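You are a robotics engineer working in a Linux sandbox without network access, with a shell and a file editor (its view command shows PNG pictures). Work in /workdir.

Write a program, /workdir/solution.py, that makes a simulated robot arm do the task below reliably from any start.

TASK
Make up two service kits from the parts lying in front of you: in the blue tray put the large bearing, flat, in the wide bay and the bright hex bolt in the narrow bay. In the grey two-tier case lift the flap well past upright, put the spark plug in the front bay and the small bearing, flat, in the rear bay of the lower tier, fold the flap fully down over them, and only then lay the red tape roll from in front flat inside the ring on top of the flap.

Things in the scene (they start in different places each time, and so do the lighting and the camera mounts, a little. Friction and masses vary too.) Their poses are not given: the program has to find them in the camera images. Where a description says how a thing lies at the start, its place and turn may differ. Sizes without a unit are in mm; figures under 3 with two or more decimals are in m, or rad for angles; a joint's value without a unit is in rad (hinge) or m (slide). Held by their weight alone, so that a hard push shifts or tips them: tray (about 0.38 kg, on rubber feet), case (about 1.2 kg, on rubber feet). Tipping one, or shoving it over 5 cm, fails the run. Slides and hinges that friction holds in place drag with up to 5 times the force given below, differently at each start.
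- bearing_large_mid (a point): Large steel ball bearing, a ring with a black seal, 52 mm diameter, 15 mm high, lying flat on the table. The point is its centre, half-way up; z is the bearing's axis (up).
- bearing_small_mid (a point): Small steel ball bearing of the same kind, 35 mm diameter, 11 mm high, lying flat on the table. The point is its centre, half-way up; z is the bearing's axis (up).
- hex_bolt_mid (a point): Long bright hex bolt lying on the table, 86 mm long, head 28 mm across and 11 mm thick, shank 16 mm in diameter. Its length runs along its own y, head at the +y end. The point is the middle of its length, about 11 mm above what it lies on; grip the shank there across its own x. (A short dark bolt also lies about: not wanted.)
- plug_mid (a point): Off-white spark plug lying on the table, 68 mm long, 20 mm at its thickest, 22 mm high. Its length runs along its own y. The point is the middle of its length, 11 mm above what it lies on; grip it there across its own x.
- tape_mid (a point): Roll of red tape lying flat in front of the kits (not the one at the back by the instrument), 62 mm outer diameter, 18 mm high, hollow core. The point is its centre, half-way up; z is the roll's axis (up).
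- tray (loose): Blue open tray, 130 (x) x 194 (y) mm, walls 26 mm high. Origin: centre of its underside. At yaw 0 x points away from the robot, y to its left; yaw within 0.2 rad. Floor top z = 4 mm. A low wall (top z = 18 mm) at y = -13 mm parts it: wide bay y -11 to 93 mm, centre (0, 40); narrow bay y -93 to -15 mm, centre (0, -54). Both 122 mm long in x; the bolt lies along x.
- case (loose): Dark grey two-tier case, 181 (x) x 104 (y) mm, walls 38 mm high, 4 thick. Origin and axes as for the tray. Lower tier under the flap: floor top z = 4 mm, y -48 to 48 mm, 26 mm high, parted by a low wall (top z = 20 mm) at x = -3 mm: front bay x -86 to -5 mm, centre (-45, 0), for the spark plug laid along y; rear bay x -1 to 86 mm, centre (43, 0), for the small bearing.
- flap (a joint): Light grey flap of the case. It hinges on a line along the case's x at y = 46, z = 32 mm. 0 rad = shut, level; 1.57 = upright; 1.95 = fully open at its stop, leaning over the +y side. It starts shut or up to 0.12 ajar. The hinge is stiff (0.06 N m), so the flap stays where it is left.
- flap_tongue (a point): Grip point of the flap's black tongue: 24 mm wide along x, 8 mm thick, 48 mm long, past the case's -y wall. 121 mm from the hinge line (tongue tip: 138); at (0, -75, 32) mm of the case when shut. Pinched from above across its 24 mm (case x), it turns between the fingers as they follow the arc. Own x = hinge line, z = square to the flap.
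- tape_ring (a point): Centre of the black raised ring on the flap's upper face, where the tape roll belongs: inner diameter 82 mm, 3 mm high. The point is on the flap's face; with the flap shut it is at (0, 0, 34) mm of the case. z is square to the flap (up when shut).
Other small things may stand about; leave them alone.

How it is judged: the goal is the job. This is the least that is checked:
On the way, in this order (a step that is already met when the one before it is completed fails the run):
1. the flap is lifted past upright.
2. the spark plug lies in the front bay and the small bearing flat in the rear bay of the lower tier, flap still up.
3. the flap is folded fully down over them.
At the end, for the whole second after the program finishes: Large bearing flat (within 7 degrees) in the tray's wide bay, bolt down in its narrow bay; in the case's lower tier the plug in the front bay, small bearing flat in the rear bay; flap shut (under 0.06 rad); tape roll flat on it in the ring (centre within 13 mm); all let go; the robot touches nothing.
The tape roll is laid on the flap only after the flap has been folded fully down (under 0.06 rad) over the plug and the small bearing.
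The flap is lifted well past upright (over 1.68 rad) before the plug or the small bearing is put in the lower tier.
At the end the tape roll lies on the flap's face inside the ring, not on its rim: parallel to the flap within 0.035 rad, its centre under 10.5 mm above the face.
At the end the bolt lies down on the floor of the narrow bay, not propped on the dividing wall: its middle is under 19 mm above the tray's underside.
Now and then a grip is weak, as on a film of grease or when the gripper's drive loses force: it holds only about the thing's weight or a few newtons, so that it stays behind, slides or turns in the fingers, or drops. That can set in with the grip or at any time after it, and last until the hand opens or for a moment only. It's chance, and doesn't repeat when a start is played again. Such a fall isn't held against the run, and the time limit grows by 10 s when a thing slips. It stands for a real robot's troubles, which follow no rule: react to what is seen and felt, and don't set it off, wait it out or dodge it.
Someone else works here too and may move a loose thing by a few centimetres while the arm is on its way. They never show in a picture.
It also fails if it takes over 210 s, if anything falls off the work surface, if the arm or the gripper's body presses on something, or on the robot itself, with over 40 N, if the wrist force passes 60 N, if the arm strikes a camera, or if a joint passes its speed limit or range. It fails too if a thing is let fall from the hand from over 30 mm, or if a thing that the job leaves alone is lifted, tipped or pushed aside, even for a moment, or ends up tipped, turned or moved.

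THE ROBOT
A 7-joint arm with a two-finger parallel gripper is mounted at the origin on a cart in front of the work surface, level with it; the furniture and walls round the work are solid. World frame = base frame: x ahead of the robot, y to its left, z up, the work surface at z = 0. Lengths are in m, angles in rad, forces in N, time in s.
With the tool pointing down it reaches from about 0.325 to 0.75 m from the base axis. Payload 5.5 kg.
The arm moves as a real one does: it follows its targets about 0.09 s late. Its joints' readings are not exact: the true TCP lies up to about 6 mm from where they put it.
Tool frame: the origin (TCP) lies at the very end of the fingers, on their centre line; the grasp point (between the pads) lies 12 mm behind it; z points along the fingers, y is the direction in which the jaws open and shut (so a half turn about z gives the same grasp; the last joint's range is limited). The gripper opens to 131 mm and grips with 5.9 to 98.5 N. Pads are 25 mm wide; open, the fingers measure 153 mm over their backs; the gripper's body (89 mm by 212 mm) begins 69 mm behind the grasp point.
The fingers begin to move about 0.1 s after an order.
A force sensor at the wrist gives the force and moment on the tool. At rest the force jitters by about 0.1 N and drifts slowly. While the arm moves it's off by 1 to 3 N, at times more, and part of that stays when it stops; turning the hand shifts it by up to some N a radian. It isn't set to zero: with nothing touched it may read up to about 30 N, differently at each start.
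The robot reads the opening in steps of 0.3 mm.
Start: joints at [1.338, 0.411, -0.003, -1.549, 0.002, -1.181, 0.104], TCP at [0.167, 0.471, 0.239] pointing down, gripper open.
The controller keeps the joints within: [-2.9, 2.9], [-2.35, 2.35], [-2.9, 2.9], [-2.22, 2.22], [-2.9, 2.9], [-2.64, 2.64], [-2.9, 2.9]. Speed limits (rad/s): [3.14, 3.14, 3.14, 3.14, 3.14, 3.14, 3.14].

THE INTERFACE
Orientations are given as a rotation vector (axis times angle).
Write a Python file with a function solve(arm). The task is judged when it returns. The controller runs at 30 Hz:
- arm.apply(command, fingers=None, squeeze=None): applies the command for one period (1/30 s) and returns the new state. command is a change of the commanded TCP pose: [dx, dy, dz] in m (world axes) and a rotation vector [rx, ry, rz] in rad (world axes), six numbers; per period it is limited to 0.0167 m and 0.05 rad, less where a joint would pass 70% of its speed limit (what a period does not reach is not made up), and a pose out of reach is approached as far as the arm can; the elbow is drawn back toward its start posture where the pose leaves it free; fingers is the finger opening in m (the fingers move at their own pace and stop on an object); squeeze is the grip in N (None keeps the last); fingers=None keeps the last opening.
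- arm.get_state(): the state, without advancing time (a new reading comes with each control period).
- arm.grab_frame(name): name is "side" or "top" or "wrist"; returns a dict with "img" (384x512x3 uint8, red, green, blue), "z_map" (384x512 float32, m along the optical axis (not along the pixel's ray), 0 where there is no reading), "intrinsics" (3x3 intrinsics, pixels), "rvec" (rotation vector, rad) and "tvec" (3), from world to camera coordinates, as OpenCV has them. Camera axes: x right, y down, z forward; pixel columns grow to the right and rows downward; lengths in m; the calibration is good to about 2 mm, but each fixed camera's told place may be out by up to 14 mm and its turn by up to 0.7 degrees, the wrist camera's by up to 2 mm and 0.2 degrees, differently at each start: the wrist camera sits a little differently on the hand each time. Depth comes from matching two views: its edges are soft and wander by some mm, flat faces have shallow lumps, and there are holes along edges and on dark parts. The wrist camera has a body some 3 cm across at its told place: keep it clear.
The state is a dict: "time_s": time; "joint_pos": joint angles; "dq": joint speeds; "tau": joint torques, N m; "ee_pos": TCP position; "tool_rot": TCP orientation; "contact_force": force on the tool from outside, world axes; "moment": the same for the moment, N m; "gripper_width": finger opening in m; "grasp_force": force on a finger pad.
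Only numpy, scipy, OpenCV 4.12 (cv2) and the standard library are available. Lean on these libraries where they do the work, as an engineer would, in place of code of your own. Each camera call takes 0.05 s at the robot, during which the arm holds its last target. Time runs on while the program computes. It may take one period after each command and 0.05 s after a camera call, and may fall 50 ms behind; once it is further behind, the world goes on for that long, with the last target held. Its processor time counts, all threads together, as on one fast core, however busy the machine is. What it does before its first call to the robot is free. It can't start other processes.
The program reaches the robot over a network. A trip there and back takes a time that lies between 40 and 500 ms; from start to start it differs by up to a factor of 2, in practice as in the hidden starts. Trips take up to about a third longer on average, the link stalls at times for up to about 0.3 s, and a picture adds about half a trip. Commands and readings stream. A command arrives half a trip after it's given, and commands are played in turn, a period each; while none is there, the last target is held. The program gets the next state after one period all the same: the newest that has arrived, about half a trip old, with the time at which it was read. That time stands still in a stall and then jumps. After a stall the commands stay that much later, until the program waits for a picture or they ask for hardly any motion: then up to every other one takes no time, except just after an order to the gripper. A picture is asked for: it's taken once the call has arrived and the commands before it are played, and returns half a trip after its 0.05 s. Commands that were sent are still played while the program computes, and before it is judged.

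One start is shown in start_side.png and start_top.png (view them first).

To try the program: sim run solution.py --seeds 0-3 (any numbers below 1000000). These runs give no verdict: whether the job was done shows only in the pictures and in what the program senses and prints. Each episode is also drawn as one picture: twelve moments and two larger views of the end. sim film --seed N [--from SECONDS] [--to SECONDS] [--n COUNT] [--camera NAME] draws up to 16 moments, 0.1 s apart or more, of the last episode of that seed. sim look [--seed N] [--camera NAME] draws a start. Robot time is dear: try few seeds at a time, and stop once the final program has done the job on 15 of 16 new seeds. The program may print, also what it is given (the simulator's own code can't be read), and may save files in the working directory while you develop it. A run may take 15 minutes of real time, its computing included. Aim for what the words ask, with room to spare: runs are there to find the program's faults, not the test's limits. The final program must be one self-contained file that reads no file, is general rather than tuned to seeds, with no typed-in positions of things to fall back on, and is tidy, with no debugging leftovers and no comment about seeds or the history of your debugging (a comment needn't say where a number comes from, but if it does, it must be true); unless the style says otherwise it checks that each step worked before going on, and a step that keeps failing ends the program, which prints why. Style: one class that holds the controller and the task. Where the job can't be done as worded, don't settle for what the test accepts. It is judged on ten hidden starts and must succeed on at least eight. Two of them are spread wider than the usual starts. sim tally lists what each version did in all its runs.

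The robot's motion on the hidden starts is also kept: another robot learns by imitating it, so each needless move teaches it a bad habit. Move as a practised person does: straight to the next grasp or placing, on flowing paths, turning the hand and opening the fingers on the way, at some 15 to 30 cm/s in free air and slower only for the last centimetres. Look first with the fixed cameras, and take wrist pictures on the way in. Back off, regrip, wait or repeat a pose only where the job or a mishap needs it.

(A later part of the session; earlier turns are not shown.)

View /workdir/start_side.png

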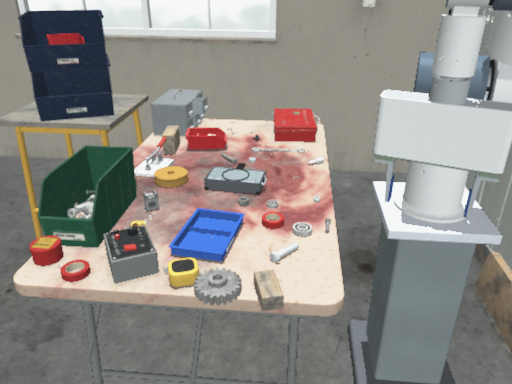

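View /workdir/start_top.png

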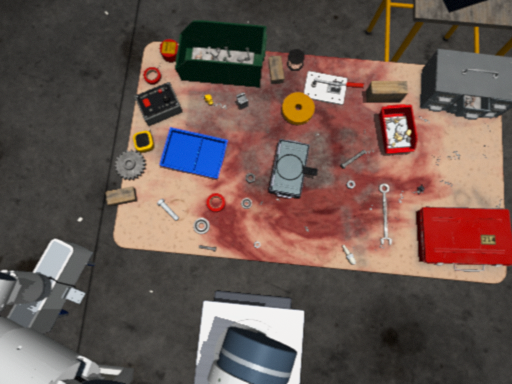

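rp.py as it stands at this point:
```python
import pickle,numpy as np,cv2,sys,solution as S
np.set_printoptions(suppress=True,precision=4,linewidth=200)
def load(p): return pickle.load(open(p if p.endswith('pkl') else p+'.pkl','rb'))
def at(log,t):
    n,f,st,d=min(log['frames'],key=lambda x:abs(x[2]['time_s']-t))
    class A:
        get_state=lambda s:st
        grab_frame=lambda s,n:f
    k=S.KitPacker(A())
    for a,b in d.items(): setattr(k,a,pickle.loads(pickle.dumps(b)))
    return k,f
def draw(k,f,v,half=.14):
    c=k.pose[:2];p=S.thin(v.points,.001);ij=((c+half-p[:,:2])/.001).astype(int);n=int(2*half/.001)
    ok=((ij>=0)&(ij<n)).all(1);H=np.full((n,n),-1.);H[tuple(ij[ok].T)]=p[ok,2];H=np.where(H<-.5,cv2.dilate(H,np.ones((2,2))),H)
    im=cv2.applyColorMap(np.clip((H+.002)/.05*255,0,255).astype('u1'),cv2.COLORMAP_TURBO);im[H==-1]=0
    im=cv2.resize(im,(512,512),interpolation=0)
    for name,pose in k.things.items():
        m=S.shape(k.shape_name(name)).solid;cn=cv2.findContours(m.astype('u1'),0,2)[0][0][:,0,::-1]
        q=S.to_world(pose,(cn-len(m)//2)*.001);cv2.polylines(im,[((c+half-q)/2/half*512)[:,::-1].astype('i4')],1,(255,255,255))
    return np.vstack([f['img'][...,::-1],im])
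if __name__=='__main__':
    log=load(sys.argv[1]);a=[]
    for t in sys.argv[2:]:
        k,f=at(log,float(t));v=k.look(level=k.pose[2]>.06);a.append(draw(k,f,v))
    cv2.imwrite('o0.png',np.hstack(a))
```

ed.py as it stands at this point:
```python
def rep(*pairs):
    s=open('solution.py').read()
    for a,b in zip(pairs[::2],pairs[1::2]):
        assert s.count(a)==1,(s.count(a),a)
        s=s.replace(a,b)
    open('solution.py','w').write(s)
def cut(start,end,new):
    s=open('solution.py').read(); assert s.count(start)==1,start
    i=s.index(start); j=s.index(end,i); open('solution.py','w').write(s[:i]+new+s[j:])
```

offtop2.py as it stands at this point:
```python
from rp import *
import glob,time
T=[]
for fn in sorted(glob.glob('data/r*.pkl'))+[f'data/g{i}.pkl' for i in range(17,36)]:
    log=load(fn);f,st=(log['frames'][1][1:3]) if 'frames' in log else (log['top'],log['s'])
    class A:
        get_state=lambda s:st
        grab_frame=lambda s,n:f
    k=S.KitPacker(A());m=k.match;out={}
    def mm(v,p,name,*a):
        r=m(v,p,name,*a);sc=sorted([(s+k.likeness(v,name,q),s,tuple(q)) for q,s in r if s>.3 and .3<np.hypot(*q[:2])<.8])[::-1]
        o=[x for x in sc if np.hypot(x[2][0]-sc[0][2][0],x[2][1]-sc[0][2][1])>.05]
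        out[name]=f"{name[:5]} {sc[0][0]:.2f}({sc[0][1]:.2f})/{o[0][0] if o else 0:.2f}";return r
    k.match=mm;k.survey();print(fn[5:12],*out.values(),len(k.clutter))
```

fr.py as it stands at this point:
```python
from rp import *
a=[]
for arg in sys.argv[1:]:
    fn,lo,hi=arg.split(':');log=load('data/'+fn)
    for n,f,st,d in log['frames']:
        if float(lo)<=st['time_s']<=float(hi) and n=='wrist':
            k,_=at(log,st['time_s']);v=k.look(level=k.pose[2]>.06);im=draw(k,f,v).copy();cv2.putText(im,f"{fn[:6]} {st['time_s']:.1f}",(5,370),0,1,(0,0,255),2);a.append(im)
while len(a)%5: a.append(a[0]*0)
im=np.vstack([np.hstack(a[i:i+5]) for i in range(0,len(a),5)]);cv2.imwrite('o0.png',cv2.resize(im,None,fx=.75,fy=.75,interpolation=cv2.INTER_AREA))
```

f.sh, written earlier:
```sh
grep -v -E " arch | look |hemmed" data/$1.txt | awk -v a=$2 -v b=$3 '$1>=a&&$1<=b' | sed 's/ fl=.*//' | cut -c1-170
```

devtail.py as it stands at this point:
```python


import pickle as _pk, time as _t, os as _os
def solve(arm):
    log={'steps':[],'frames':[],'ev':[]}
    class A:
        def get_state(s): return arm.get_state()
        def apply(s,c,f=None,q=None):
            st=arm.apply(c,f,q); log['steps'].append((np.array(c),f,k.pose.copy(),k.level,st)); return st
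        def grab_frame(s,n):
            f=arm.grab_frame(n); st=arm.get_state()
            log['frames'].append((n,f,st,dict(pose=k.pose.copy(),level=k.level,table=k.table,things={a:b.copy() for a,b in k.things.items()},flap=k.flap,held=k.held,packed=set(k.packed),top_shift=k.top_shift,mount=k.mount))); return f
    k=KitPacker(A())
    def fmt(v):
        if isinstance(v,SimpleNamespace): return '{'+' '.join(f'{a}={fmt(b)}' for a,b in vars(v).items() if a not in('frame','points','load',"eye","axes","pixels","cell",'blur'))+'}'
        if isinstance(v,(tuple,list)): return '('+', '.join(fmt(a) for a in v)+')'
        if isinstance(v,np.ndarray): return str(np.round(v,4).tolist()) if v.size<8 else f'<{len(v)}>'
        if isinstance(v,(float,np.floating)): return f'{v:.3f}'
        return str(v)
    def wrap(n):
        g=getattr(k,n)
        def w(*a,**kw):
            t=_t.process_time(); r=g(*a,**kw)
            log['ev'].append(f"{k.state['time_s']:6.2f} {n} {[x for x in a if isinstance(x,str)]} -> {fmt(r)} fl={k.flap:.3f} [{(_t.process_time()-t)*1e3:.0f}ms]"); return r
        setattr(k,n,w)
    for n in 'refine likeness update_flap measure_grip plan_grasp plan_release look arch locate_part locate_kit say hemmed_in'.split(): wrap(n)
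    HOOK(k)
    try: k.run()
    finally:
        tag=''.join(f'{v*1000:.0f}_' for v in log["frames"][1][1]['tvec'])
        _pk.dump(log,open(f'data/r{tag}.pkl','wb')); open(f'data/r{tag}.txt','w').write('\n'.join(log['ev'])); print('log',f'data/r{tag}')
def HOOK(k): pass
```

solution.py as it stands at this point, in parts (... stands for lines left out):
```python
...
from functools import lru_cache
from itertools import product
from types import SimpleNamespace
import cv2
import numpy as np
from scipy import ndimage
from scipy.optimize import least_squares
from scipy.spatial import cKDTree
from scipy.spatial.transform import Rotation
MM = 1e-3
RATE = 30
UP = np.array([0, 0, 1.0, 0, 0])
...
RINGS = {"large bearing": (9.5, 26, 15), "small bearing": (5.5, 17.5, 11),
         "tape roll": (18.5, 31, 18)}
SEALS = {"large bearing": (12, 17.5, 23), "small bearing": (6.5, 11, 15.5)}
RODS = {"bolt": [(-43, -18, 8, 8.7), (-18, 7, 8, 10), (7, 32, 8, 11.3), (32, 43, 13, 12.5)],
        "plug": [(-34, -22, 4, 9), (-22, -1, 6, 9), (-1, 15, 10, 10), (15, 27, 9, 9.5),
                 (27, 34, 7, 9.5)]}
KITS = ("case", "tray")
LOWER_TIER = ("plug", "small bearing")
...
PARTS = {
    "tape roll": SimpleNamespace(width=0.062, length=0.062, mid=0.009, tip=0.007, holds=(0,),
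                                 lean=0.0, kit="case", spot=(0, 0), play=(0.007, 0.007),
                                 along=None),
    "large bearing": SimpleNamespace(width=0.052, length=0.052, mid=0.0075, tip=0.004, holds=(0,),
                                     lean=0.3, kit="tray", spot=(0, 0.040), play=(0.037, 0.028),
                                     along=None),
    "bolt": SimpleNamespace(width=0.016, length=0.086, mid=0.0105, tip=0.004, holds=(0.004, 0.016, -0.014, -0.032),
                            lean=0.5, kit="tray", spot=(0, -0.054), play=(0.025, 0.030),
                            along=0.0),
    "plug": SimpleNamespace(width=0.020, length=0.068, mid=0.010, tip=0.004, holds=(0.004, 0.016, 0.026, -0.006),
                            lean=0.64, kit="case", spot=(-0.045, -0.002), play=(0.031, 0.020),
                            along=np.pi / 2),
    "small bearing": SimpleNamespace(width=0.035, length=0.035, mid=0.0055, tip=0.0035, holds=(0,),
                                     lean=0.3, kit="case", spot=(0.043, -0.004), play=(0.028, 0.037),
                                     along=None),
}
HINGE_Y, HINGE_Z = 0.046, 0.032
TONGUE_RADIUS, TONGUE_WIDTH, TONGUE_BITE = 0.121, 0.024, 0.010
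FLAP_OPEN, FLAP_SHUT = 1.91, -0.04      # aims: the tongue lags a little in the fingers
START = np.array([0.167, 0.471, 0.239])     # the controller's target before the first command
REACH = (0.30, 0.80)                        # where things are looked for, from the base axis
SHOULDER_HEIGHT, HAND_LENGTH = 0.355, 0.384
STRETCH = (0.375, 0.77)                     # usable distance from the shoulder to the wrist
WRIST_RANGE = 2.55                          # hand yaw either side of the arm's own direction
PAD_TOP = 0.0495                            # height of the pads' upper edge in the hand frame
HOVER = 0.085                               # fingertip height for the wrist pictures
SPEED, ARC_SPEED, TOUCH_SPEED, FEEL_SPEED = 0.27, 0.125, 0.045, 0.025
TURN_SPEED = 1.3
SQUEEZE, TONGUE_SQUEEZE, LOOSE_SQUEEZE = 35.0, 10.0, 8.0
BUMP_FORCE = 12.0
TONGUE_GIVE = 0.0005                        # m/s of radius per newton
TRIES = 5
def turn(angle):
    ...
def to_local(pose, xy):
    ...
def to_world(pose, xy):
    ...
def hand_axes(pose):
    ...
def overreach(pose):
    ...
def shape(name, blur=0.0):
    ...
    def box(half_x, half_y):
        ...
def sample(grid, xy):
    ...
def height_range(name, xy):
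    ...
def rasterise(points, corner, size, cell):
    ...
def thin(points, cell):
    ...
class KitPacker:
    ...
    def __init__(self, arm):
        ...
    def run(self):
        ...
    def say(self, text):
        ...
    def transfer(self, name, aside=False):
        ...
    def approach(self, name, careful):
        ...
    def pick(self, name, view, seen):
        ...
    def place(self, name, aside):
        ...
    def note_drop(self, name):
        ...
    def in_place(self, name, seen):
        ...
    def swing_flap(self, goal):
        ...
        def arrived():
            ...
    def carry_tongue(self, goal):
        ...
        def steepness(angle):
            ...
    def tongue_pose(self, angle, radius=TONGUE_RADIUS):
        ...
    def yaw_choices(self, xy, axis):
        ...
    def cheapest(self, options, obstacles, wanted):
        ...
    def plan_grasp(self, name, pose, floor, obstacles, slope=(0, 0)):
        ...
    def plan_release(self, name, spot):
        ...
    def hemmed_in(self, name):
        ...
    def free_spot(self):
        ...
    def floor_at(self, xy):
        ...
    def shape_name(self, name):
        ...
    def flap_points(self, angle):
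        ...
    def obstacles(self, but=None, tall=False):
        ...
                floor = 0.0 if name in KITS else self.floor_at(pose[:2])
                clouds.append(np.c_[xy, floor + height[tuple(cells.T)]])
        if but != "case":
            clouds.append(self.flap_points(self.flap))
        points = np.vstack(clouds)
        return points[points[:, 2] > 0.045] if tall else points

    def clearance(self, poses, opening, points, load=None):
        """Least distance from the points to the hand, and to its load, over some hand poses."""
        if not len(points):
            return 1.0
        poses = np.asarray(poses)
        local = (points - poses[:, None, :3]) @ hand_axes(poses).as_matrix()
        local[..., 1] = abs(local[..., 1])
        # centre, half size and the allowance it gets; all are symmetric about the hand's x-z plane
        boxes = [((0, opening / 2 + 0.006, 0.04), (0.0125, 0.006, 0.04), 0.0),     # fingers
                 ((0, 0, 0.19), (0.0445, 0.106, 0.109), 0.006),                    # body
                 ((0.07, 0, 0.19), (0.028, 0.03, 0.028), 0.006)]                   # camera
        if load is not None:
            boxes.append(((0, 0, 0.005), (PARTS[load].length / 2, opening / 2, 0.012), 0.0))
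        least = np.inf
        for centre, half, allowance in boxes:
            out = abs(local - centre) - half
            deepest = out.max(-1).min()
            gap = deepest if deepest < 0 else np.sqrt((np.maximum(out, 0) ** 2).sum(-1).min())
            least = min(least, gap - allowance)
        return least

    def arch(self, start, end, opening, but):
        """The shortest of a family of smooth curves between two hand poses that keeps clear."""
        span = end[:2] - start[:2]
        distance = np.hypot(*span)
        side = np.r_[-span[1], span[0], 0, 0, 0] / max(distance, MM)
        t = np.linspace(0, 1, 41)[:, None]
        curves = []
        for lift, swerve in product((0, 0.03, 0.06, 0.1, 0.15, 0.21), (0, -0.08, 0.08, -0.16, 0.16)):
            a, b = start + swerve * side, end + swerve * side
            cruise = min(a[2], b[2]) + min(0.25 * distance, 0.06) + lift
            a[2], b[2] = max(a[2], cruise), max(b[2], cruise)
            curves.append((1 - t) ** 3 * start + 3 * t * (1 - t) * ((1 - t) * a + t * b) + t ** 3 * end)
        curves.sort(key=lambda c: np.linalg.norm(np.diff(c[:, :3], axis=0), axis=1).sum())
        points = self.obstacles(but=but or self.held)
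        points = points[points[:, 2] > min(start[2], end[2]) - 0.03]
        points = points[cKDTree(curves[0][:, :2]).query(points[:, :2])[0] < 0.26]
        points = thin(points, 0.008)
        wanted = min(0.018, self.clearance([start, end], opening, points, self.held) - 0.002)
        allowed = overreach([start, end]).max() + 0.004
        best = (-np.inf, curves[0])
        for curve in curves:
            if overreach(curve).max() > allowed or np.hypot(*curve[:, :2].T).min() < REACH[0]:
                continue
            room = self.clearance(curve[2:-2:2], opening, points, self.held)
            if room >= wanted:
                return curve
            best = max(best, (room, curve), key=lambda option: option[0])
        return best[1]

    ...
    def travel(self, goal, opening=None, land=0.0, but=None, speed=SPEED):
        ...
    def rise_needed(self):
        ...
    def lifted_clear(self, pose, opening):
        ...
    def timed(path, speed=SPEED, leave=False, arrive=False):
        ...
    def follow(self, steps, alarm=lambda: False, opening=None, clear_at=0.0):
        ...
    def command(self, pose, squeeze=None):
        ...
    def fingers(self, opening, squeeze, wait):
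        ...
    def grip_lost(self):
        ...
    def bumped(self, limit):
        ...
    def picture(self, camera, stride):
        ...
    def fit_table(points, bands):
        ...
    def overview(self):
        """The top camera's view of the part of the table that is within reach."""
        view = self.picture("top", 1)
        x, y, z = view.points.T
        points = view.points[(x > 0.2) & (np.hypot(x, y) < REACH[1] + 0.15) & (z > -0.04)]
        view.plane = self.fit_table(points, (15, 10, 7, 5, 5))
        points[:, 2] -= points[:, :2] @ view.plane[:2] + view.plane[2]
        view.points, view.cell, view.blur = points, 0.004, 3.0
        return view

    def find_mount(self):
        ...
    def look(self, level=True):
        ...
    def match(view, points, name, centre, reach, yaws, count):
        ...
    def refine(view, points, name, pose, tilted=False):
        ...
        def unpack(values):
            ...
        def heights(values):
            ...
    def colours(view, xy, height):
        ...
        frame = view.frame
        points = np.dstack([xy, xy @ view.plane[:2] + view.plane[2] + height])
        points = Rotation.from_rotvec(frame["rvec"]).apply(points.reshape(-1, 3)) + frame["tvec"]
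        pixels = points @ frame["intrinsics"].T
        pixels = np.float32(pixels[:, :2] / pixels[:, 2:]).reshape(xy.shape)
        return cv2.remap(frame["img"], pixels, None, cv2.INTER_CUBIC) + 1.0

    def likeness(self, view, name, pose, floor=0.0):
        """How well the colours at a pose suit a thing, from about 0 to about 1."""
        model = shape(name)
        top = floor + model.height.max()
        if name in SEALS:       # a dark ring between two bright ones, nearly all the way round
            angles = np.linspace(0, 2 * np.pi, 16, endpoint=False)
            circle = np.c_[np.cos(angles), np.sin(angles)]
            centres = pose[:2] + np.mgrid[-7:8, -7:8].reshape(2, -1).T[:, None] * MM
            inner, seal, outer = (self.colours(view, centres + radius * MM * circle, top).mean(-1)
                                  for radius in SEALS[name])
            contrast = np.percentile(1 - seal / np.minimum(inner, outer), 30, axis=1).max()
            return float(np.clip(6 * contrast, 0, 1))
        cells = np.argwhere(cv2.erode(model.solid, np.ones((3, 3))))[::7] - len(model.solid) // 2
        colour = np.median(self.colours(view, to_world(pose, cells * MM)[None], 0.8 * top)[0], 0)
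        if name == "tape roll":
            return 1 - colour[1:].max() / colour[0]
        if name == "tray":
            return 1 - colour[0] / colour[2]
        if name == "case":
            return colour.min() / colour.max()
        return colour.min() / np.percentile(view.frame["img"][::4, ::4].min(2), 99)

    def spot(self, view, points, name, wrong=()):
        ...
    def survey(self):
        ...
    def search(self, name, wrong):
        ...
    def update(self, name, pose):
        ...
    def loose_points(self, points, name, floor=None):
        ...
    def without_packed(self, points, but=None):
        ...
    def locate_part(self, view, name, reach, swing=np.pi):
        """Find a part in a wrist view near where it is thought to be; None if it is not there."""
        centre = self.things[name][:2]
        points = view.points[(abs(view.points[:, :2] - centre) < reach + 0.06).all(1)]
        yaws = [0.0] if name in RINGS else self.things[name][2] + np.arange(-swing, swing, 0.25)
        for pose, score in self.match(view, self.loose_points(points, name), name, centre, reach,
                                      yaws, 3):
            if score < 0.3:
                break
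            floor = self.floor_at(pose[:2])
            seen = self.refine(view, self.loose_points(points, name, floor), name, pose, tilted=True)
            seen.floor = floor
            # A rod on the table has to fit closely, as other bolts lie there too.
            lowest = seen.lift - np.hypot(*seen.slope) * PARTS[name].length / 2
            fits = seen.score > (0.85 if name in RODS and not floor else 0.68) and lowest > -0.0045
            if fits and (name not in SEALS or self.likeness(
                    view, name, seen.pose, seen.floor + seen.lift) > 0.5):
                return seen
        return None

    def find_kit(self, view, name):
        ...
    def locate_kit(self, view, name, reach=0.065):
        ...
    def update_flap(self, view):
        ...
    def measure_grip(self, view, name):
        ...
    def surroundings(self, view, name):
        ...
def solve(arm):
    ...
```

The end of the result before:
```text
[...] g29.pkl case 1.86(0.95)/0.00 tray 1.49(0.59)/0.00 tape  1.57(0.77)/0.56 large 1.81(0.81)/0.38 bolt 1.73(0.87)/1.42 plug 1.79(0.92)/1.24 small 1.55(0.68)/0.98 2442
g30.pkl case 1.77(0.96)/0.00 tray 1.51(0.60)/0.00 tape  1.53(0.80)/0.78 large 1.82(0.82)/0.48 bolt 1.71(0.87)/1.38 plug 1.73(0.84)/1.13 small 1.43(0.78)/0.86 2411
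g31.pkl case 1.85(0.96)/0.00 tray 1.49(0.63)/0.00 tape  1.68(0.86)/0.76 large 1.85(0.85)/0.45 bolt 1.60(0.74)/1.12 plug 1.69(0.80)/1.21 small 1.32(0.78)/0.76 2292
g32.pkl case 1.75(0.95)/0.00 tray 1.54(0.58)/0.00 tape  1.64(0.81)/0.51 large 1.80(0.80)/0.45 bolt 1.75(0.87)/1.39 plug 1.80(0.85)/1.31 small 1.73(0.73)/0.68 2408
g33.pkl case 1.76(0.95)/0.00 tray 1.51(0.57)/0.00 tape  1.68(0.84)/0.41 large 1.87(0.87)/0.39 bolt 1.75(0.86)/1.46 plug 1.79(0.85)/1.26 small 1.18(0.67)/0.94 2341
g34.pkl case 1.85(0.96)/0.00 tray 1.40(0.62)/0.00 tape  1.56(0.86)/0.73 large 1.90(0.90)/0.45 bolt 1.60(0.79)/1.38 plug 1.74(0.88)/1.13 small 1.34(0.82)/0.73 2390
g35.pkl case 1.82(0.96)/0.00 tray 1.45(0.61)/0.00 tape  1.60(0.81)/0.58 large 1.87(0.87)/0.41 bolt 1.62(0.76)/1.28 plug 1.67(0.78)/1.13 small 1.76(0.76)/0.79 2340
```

```bash
cd /workdir; cat > s2.py <<'E'
from rp import *
import glob
for fn in sorted(glob.glob('data/r*.pkl'))+[f'data/g{i}.pkl' for i in range(17,36)]:
    log=load(fn);f,st=(log['frames'][1][1:3]) if 'frames' in log else (log['top'],log['s'])
    class A:
        get_state=lambda s:st
        grab_frame=lambda s,n:f
    k=S.KitPacker(A());m=k.match
    def mm(v,p,name,*a):
        r=m(v,p,name,*a)
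        if name!='small bearing': return r
        sc=sorted([(s+k.likeness(v,name,q),s,tuple(q)) for q,s in r if s>.3 and .3<np.hypot(*q[:2])<.8])[::-1][:2];o=''
        for t,s,q in sc:
            q=np.array(q);a=np.linspace(0,2*np.pi,16,endpoint=False);c=np.c_[np.cos(a),np.sin(a)];ce=q[:2]+np.mgrid[-7:8,-7:8].reshape(2,-1).T[:,None]*.001
            I,M,O=(k.colours(v,ce+r_*.001*c,.011) for r_ in (6.5,11,15.5));con=np.percentile(1-M.mean(-1)/np.minimum(I.mean(-1),O.mean(-1)),30,axis=1);j=con.argmax()
            w=np.percentile(f['img'][::4,::4].min(2),99)
            o+=f" | {q[:2].round(2)} {t:.2f} s{s:.2f} O{np.median(O[j].min(-1))/w:.2f} M{np.median(M[j].min(-1))/w:.2f} I{np.median(I[j].min(-1))/w:.2f} sat{np.median(1-M[j].min(-1)/M[j].max(-1)):.2f}"
        print(fn[5:12],o);return r
    k.match=mm;k.survey()
E
python3 s2.py
```

```text
r-5_501  | [ 0.49 -0.08] 1.44 s0.73 O0.62 M0.50 I0.57 sat0.05 | [0.56 0.04] 0.61 s0.61 O0.39 M0.37 I0.47 sat0.08
r19_526  | [ 0.51 -0.05] 1.23 s0.75 O0.66 M0.54 I0.66 sat0.02 | [0.57 0.06] 1.11 s0.81 O0.36 M0.30 I0.43 sat0.27
r20_498  | [0.44 0.29] 1.50 s0.50 O0.72 M0.52 I0.66 sat0.02 | [0.55 0.04] 1.13 s0.84 O0.40 M0.38 I0.51 sat0.09
r20_505  | [0.46 0.05] 1.71 s0.71 O0.65 M0.46 I0.61 sat0.02 | [0.56 0.05] 0.87 s0.83 O0.37 M0.36 I0.43 sat0.09
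r21_514  | [0.4  0.25] 1.73 s0.73 O0.76 M0.58 I0.75 sat0.07 | [0.56 0.06] 0.80 s0.80 O0.46 M0.47 I0.51 sat0.22
r22_509  | [ 0.37 -0.27] 1.73 s0.76 O0.70 M0.53 I0.66 sat0.04 | [0.56 0.04] 0.72 s0.69 O0.40 M0.40 I0.47 sat0.10
r31_514  | [0.44 0.02] 1.79 s0.79 O0.63 M0.48 I0.61 sat0.02 | [0.54 0.05] 0.74 s0.74 O0.33 M0.28 I0.37 sat0.20
r32_514  | [0.44 0.2 ] 1.58 s0.71 O0.68 M0.52 I0.68 sat0.03 | [0.56 0.06] 0.81 s0.71 O0.39 M0.38 I0.49 sat0.08
r48_524  | [0.4  0.38] 1.57 s0.57 O0.69 M0.51 I0.69 sat0.02 | [0.56 0.06] 0.90 s0.77 O0.43 M0.41 I0.50 sat0.14
r52_485  | [0.48 0.06] 1.62 s0.76 O0.62 M0.48 I0.57 sat0.05 | [0.55 0.06] 0.81 s0.69 O0.36 M0.36 I0.48 sat0.15
r54_515  | [0.41 0.24] 1.41 s0.78 O0.69 M0.51 I0.66 sat0.01 | [0.57 0.06] 0.69 s0.69 O0.42 M0.38 I0.48 sat0.21
r55_512  | [ 0.46 -0.08] 1.33 s0.76 O0.72 M0.54 I0.59 sat0.03 | [0.56 0.05] 0.78 s0.76 O0.41 M0.38 I0.50 sat0.21
r55_528  | [0.5  0.08] 1.69 s0.78 O0.64 M0.49 I0.62 sat0.02 | [0.56 0.05] 0.65 s0.65 O0.40 M0.37 I0.48 sat0.15
r63_508  | [0.44 0.  ] 1.76 s0.84 O0.67 M0.53 I0.63 sat0.02 | [0.58 0.06] 0.64 s0.64 O0.44 M0.42 I0.43 sat0.25
r70_517  | [0.51 0.19] 1.61 s0.67 O0.73 M0.53 I0.67 sat0.01 | [0.55 0.05] 0.67 s0.67 O0.41 M0.39 I0.51 sat0.16
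r72_514  | [ 0.34 -0.27] 1.71 s0.71 O0.67 M0.55 I0.72 sat0.06 | [0.56 0.04] 0.77 s0.70 O0.40 M0.37 I0.50 sat0.19
r81_502  | [0.41 0.17] 1.55 s0.81 O0.66 M0.53 I0.61 sat0.05 | [0.56 0.05] 0.74 s0.74 O0.43 M0.41 I0.43 sat0.28
g17.pkl  | [0.43 0.3 ] 1.69 s0.71 O0.69 M0.54 I0.67 sat0.02 | [0.55 0.04] 1.09 s0.78 O0.41 M0.38 I0.51 sat0.07
g18.pkl  | [0.43 0.38] 1.71 s0.77 O0.66 M0.51 I0.61 sat0.01 | [0.57 0.06] 0.70 s0.70 O0.40 M0.40 I0.44 sat0.22
g19.pkl  | [ 0.45 -0.26] 1.55 s0.73 O0.61 M0.45 I0.56 sat0.02 | [0.57 0.07] 0.72 s0.72 O0.40 M0.38 I0.44 sat0.12
g20.pkl  | [0.48 0.19] 1.61 s0.78 O0.63 M0.47 I0.54 sat0.01 | [0.55 0.04] 0.83 s0.83 O0.35 M0.33 I0.38 sat0.22
g21.pkl  | [0.54 0.28] 1.48 s0.54 O0.68 M0.51 I0.63 sat0.04 | [0.57 0.06] 1.10 s0.78 O0.38 M0.35 I0.44 sat0.17
g22.pkl  | [0.52 0.17] 1.50 s0.70 O0.73 M0.57 I0.68 sat0.03 | [ 0.57 -0.29] 0.71 s0.71 O0.48 M0.49 I0.66 sat0.33
g23.pkl  | [ 0.42 -0.18] 1.34 s0.78 O0.63 M0.49 I0.56 sat0.05 | [0.56 0.04] 0.73 s0.73 O0.37 M0.35 I0.38 sat0.33
g24.pkl  | [ 0.42 -0.11] 1.53 s0.73 O0.62 M0.50 I0.64 sat0.07 | [0.56 0.07] 0.70 s0.70 O0.47 M0.48 I0.52 sat0.31
g25.pkl  | [ 0.4  -0.23] 0.80 s0.69 O0.53 M0.44 I0.47 sat0.05 | [0.54 0.04] 0.74 s0.65 O0.32 M0.29 I0.37 sat0.23
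g26.pkl  | [ 0.39 -0.21] 1.45 s0.77 O0.66 M0.53 I0.65 sat0.05 | [0.55 0.06] 0.81 s0.81 O0.47 M0.46 I0.51 sat0.26
g27.pkl  | [ 0.47 -0.01] 1.48 s0.76 O0.60 M0.49 I0.60 sat0.03 | [0.57 0.05] 0.73 s0.73 O0.40 M0.40 I0.45 sat0.32
g28.pkl  | [0.44 0.27] 1.81 s0.81 O0.70 M0.50 I0.67 sat0.09 | [0.56 0.07] 0.79 s0.79 O0.40 M0.38 I0.48 sat0.10
g29.pkl  | [ 0.44 -0.08] 1.55 s0.68 O0.59 M0.49 I0.60 sat0.03 | [0.56 0.05] 0.98 s0.76 O0.40 M0.36 I0.46 sat0.19
g30.pkl  | [ 0.44 -0.11] 1.43 s0.78 O0.57 M0.48 I0.60 sat0.05 | [0.55 0.04] 0.86 s0.76 O0.34 M0.28 I0.40 sat0.19
g31.pkl  | [ 0.38 -0.32] 1.32 s0.78 O0.72 M0.54 I0.71 sat0.01 | [0.58 0.05] 0.76 s0.76 O0.39 M0.39 I0.42 sat0.29
g32.pkl  | [0.44 0.12] 1.73 s0.73 O0.63 M0.50 I0.65 sat0.05 | [0.56 0.08] 0.68 s0.68 O0.46 M0.44 I0.49 sat0.06
g33.pkl  | [0.5  0.02] 1.18 s0.67 O0.67 M0.51 I0.58 sat0.09 | [0.56 0.05] 0.94 s0.68 O0.44 M0.35 I0.43 sat0.20
g34.pkl  | [0.4  0.14] 1.34 s0.82 O0.66 M0.54 I0.58 sat0.10 | [0.56 0.04] 0.73 s0.73 O0.43 M0.42 I0.41 sat0.28
g35.pkl  | [0.36 0.22] 1.76 s0.76 O0.74 M0.54 I0.75 sat0.07 | [0.56 0.05] 0.79 s0.79 O0.41 M0.42 I0.46 sat0.22
```

```bash
cd /workdir; python3 - <<'E'
from ed import *
cut('    def likeness(self','        cells = np.argwhere(cv2.erode','''    def seal(self, view, name, pose, floor):
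        """How plainly, from 0 to 1, a bearing's dark seal shows between its races nearly all the
        way round, and how white its outer race is."""
        angles = np.linspace(0, 2 * np.pi, 16, endpoint=False)
        circle = np.c_[np.cos(angles), np.sin(angles)] * MM
        centres = pose[:2] + np.mgrid[-7:8, -7:8].reshape(2, -1).T[:, None] * MM
        inner, seal, outer = (self.colours(view, centres + radius * circle, floor + RINGS[name][2] * MM)
                              for radius in SEALS[name])
        contrast = np.percentile(1 - seal.sum(-1) / np.minimum(inner.sum(-1), outer.sum(-1)), 30, axis=1)
        return np.clip(6 * contrast.max(), 0, 1), np.median(outer[contrast.argmax()].min(-1))

    def likeness(self, view, name, pose, floor):
        """How well the top camera's colours at a pose suit a thing, from about 0 to about 1."""
        if name in SEALS:
            plain, white = self.seal(view, name, pose, floor)
            return plain + 2 * min(white / view.white - 0.55, 0.05)
        model = shape(name)
        top = floor + 0.8 * model.height.max()
''')
rep('[None], 0.8 * top)','[None], top)','np.percentile(view.frame["img"][::4, ::4].min(2), 99)','view.white',
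'view.points, view.cell, view.blur = points, 0.004, 3.0\n','view.points, view.cell, view.blur = points, 0.004, 3.0\n        view.white = np.percentile(view.frame["img"][::4, ::4].min(2), 99)\n',
'''(name not in SEALS or self.likeness(
                    view, name, seen.pose, seen.floor + seen.lift) > 0.5):''','''(name not in SEALS or self.seal(view, name, seen.pose, floor + seen.lift)[0] > 0.5):''',
'''        if load is not None:
            boxes.append(((0, 0, 0.005), (PARTS[load].length / 2, opening / 2, 0.012), 0.0))
''','''        if loaded:
            along, across = abs(turn(self.grip.pitch)) @ [PARTS[self.held].length / 2, 0.012]
            boxes.append((self.grip.centre * [1, 0, 1], (along, opening / 2, across), 0.0))
''','points, load=None):','points, loaded=False):',
'opening, points, self.held) - 0.002)','opening, points, loaded) - 0.002)','opening, points, self.held)\n','opening, points, loaded)\n',
'        wanted = min(0.018,','        loaded = self.held is not None\n        wanted = min(0.018,')
E
sed -i 's/k.likeness(v,name,q)/k.likeness(v,name,q,0)/g' offtop2.py; python3 offtop2.py | awk '{print $(NF-1)}' | tr '\n' ' '
sed -i 's/refine likeness/refine/' devtail.py
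cat > hook2.py <<'E'
def HOOK(k):
    PARTS['bolt'].holds=(-0.032,); PARTS['plug'].holds=(-0.006,)
    f=k.fingers
    k.fingers=lambda o,s,w:f(o,5.9 if s==SQUEEZE else s,w)
E
cat solution.py devtail.py hook.py > inj.py; cat solution.py devtail.py hook2.py > inj2.py; sim run inj2.py --seeds 17-18;  sim run inj.py --seeds 11,13,14,19
```

```text
1.54(0.73)/0.55 1.33(0.75)/0.74 1.60(0.50)/0.84 1.81(0.71)/0.51 1.83(0.73)/0.63 1.83(0.76)/0.57 1.89(0.79)/0.54 1.68(0.71)/0.63 1.67(0.57)/0.66 1.72(0.76)/0.54 1.51(0.78)/0.74 1.43(0.76)/0.56 1.79(0.78)/0.60 1.86(0.84)/0.69 1.71(0.67)/0.55 1.81(0.71)/0.68 1.65(0.81)/0.61 1.79(0.71)/0.80 1.81(0.77)/0.51 1.65(0.73)/0.62 1.71(0.78)/0.60 1.58(0.54)/0.77 1.60(0.70)/0.58 1.44(0.78)/0.51 1.63(0.73)/0.55 0.75(0.69)/0.71 1.55(0.77)/0.65 1.57(0.76)/0.52 1.91(0.81)/0.61 1.64(0.68)/0.67 1.47(0.78)/0.53 1.42(0.78)/0.52 1.83(0.73)/0.55 1.28(0.67)/0.71 1.44(0.82)/0.54 1.86(0.76)/0.56 seed 17: ran (61.7 s, 0.98 s of it while the program computed)
  peaks (forces smoothed over 0.04 s; joint_speed as a share of its limit): {'wrist_N': 21.15, 'joint_speed': 0.31}
  printed:
    [ 10.7 s] large bearing in place
    [ 17.8 s] bolt in place
    [ 25.2 s] flap open at 1.95 rad
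    [ 32.9 s] plug in place
    [ 43.4 s] small bearing in place
    [ 49.8 s] flap shut at 0.01 rad
    [ 59.3 s] tape roll in place
    [ 60.1 s] both kits are made up
    log data/r59_486_1263_
seed 18: ran (65.29 s, 1.22 s of it while the program computed)
  peaks (forces smoothed over 0.04 s; joint_speed as a share of its limit): {'wrist_N': 22.72, 'joint_speed': 0.39}; upsets: ['plug was moved 35 mm at 11.3 s']
  printed:
    [  8.1 s] large bearing in place
    [ 12.6 s] the bolt slipped from the fingers
    [ 20.8 s] the bolt does not lie as it should
    [ 23.0 s] bolt in place
    [ 29.9 s] flap open at 1.94 rad
    [ 38.5 s] plug in place
    [ 48.8 s] small bearing in place
    [ 54.8 s] flap shut at 0.00 rad
    [ 63.0 s] tape roll in place
    [ 63.8 s] both kits are made up
    log data/r29_515_1272_
seed 17 drawn, picture: /workdir/pics/film_62_17.png
seed 18 drawn, picture: /workdir/pics/film_62_18.png
2 run
seed 11: ran (78.53 s, 1.36 s of it while the program computed)
  peaks (forces smoothed over 0.04 s; joint_speed as a share of its limit): {'wrist_N': 17.3, 'joint_speed': 0.38}
  printed:
    INJECT drop large bearing 0.69 [0.61  0.101 0.092]
    [  7.4 s] the large bearing slipped from the fingers
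    [ 15.8 s] large bearing in place
    INJECT drop bolt 0.94 [0.655 0.113 0.095]
    [ 22.4 s] the bolt slipped from the fingers
    [ 24.6 s] bolt in place
    INJECT tongue 0.25
    [ 30.2 s] the flap stayed behind at 0.25 rad
    [ 35.4 s] flap open at 1.85 rad
    [ 43.9 s] plug in place
    [ 51.6 s] small bearing in place
    INJECT tongue 1.26
    [ 58.1 s] the flap stayed behind at 1.27 rad
    [ 62.8 s] flap shut at -0.00 rad
    INJECT drop tape roll 0.68 [ 0.551 -0.188  0.108]
    [ 67.8 s] the tape roll slipped from the fingers
    [ 76.2 s] tape roll in place
    [ 77.0 s] both kits are made up
    log data/r31_514_1253_
seed 13: ran (94.67 s, 1.54 s of it while the program computed)
  peaks (forces smoothed over 0.04 s; joint_speed as a share of its limit): {'wrist_N': 19.95, 'joint_speed': 0.5}; upsets: ['plug was moved 32 mm at 2.3 s']
  printed:
    [  8.4 s] large bearing in place
    INJECT drop bolt 0.47 [0.478 0.093 0.087]
    [ 15.0 s] the bolt slipped from the fingers
    [ 25.3 s] bolt in place
    INJECT tongue 1.24
    [ 32.5 s] the flap stayed behind at 1.25 rad
    [ 36.9 s] flap open at 1.87 rad
    INJECT drop plug 0.72 [0.536 0.243 0.088]
    [ 44.4 s] the plug slipped from the fingers
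    [ 53.7 s] plug in place
    [ 61.1 s] small bearing in place
    INJECT tongue 0.5
    [ 68.8 s] the flap stayed behind at 0.42 rad
    [ 72.7 s] flap shut at -0.01 rad
    INJECT drop tape roll 0.81 [0.535 0.164 0.119]
    [ 79.9 s] the tape roll slipped from the fingers
    [ 80.9 s] the tape roll is not where expected
    [ 84.9 s] the tape roll is not where expected
    [ 93.2 s] stopped: no camera shows the tape roll
    log data/r63_508_1272_
seed 14: ran (55.9 s, 1.23 s of it while the program computed)
  peaks (forces smoothed over 0.04 s; joint_speed as a share of its limit): {'wrist_N': 19.78, 'joint_speed': 0.38}
  printed:
    INJECT drop large bearing 0.79 [0.607 0.219 0.09 ]
    [  6.4 s] the large bearing slipped from the fingers
    [  8.7 s] large bearing in place
    [ 17.9 s] bolt in place
    INJECT tongue 1.13
    [ 24.8 s] the flap stayed behind at 1.13 rad
    [ 29.4 s] flap open at 1.83 rad
    [ 37.8 s] plug in place
    INJECT drop small bearing 0.76 [ 0.533 -0.013  0.161]
    [ 45.4 s] the small bearing slipped from the fingers
    [ 46.6 s] the small bearing is not where expected
    [ 54.4 s] stopped: no camera shows the small bearing
    log data/r48_524_1250_
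seed 19: ran (89.26 s, 2.84 s of it while the program computed)
  peaks (forces smoothed over 0.04 s; joint_speed as a share of its limit): {'wrist_N': 21.71, 'joint_speed': 0.4}
  printed:
    [  8.1 s] large bearing in place
    [ 15.2 s] bolt in place
    INJECT tongue 1.02
    [ 22.0 s] the flap stayed behind at 1.03 rad
    [ 26.6 s] flap open at 1.82 rad
    INJECT drop plug 0.63 [ 0.542 -0.021  0.188]
    [ 32.1 s] the plug slipped from the fingers
    [ 35.0 s] the open flap bars the way to the plug
    [ 41.6 s] flap shut at 0.01 rad
    [ 43.8 s] the plug is not where expected
    [ 46.6 s] the plug is not where expected
    [ 51.8 s] the plug is not where expected
    [ 58.9 s] the plug is not where expected
    [ 60.6 s] the plug is not where expected
    [ 67.8 s] the plug is not where expected
    [ 73.3 s] the plug is not where expected
    [ 77.0 s] the plug is not where expected
    [ 82.5 s] the plug is not where expected
    [ 87.2 s] the plug is not where expected
    [ 87.7 s] stopped: the plug cannot be found
    log data/r48_526_1276_
seed 11 drawn, picture: /workdir/pics/film_66_11.png
seed 13 drawn, picture: /workdir/pics/film_66_13.png
seed 14 drawn, picture: /workdir/pics/film_66_14.png
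seed 19 drawn, picture: /workdir/pics/film_66_19.png
4 run
```

```bash
cd /workdir; grep -h -A3 "measure_grip \['\(bolt\|plug\)" data/r59_486_1263_.txt data/r29_515_1272_.txt | grep -E "grip|release" | cut -c1-130; sh f.sh r29_515_1272_ 20 22;sh f.sh r63_508_1272_ 80 82;  sh f.sh r48_524_1250_ 46 47; sh f.sh r48_526_1276_ 32 44;  python3 fr.py r29_515_1272_:18:22 r63_508_1272_:80:82 r48_524_1250_:46:47 r48_526_1276_:32:44
```

View /workdir/o0.png

View /workdir/pics/film_66_13.png

```text
 16.05 measure_grip ['bolt'] -> {centre=[-0.032, 0.0, 0.0051] pitch=0.000 turned=3.142} fl=0.000 [8ms]
 16.05 plan_release ['bolt'] -> [0.6676, 0.1658, 0.0109, 0.1269, 0.0] fl=0.000 [4ms]
 31.11 measure_grip ['plug'] -> {centre=[0.007, 0.0, 0.006] pitch=0.000 turned=0.000} fl=1.947 [8ms]
 31.11 plan_release ['plug'] -> [0.5624, -0.1507, 0.0095, -1.4167, 0.0] fl=1.947 [4ms]
 19.18 measure_grip ['bolt'] -> {centre=[-0.0318, 0.0, 0.0057] pitch=0.000 turned=3.142} fl=0.000 [12ms]
 19.18 plan_release ['bolt'] -> [0.702, 0.1584, 0.0103, 0.0266, 0.0] fl=0.000 [4ms]
 36.80 measure_grip ['plug'] -> {centre=[0.0069, 0.0, 0.0058] pitch=0.000 turned=0.000} fl=1.939 [8ms]
 36.80 plan_release ['plug'] -> [0.5975, -0.1272, 0.0097, -1.4156, 0.0] fl=1.939 [0ms]
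 20.80 refine ['bolt'] -> {pose=[0.6906, 0.1586, 3.2351] lift=-0.002 slope=[0.1979, 0.0] score=0.872}
 20.80 refine ['bolt'] -> {pose=[0.7127, 0.143, 2.5027] lift=-0.002 slope=[-0.0162, 0.0] score=0.632}
 20.80 refine ['bolt'] -> {pose=[0.6959, 0.16, 3.5] lift=-0.002 slope=[0.136, 0.0] score=0.802}
 20.80 locate_part ['bolt'] -> None
 20.80 say ['the bolt does not lie as it should'] -> None
 20.80 plan_grasp ['bolt'] -> ([0.734, 0.1592, 0.008, 0.0266, 0.0], 0.038, -0.006)
 80.92 refine ['case'] -> {pose=[0.5852, 0.288, -0.1586] lift=0.000 slope=[0.0, 0.0] score=0.972}
 80.92 locate_kit ['case'] -> True
 80.92 locate_part ['tape roll'] -> None
 80.92 locate_part ['tape roll'] -> None
 80.92 say ['the tape roll is not where expected'] -> None
 81.34 refine ['tape roll'] -> {pose=[0.5981, -0.4917, 0.0] lift=0.000 slope=[0.0, 0.0] score=0.339}
 81.34 plan_grasp ['tape roll'] -> ([0.5889, -0.4972, 0.007, -0.4108, -0.0], 0.084, 0.015)
 46.63 refine ['open case'] -> {pose=[0.6128, -0.1128, -0.1722] lift=0.000 slope=[0.0, 0.0] score=0.507}
 46.63 locate_kit ['case'] -> True
 46.63 locate_part ['small bearing'] -> None
 46.63 locate_part ['small bearing'] -> None
 46.63 say ['the small bearing is not where expected'] -> None
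 32.08 say ['the plug slipped from the fingers'] -> None
 33.06 refine ['open case'] -> {pose=[0.631, -0.0642, 0.023] lift=0.000 slope=[0.0, 0.0] score=0.464}
 33.06 locate_kit ['case'] -> True
 33.06 refine ['plug'] -> {pose=[0.5907, -0.0466, 6.0925] lift=0.001 slope=[-0.0275, 0.0] score=0.942}
 33.06 locate_part ['plug'] -> {pose=[0.5907, -0.0466, 6.0925] lift=0.001 slope=[-0.0275, 0.0] score=0.942 floor=0.004}
 33.06 plan_grasp ['plug'] -> ([0.5946, -0.0473, 0.008, -0.1907, 0.0], 0.042, -0.044)
 34.99 refine ['open case'] -> {pose=[0.629, -0.0664, 0.0238] lift=0.000 slope=[0.0, 0.0] score=0.552}
 34.99 locate_kit ['case'] -> True
 34.99 refine ['plug'] -> {pose=[0.5881, -0.0458, 6.1086] lift=0.001 slope=[0.0088, 0.0] score=0.987}
 34.99 locate_part ['plug'] -> {pose=[0.5881, -0.0458, 6.1086] lift=0.001 slope=[0.0088, 0.0] score=0.987 floor=0.004}
 34.99 plan_grasp ['plug'] -> ([0.5921, -0.0465, 0.008, -0.1746, 0.0], 0.042, -0.044)
 34.99 say ['the open flap bars the way to the plug'] -> None
 37.37 refine ['open case'] -> {pose=[0.6322, -0.0647, 0.0275] lift=0.000 slope=[0.0, 0.0] score=0.578}
 37.37 locate_kit ['case'] -> True
 37.37 update_flap [] -> True
 41.59 update_flap [] -> True
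 41.59 say ['flap shut at 0.01 rad'] -> None
 41.59 plan_grasp ['plug'] -> ([0.6027, -0.0484, 0.0414, -0.1746, 0.32], 0.030, 0.006)
 43.82 locate_part ['plug'] -> None
 43.82 refine ['plug'] -> {pose=[0.4366, -0.1646, 7.1099] lift=-0.002 slope=[0.1392, 0.0] score=0.749}
 43.82 refine ['plug'] -> {pose=[0.4494, -0.1239, 4.8255] lift=-0.002 slope=[0.1547, 0.0] score=0.732}
 43.82 refine ['plug'] -> {pose=[0.4514, -0.1529, 7.9067] lift=-0.002 slope=[0.2321, 0.0] score=0.577}
 43.82 locate_part ['plug'] -> None
 43.82 say ['the plug is not where expected'] -> None
```

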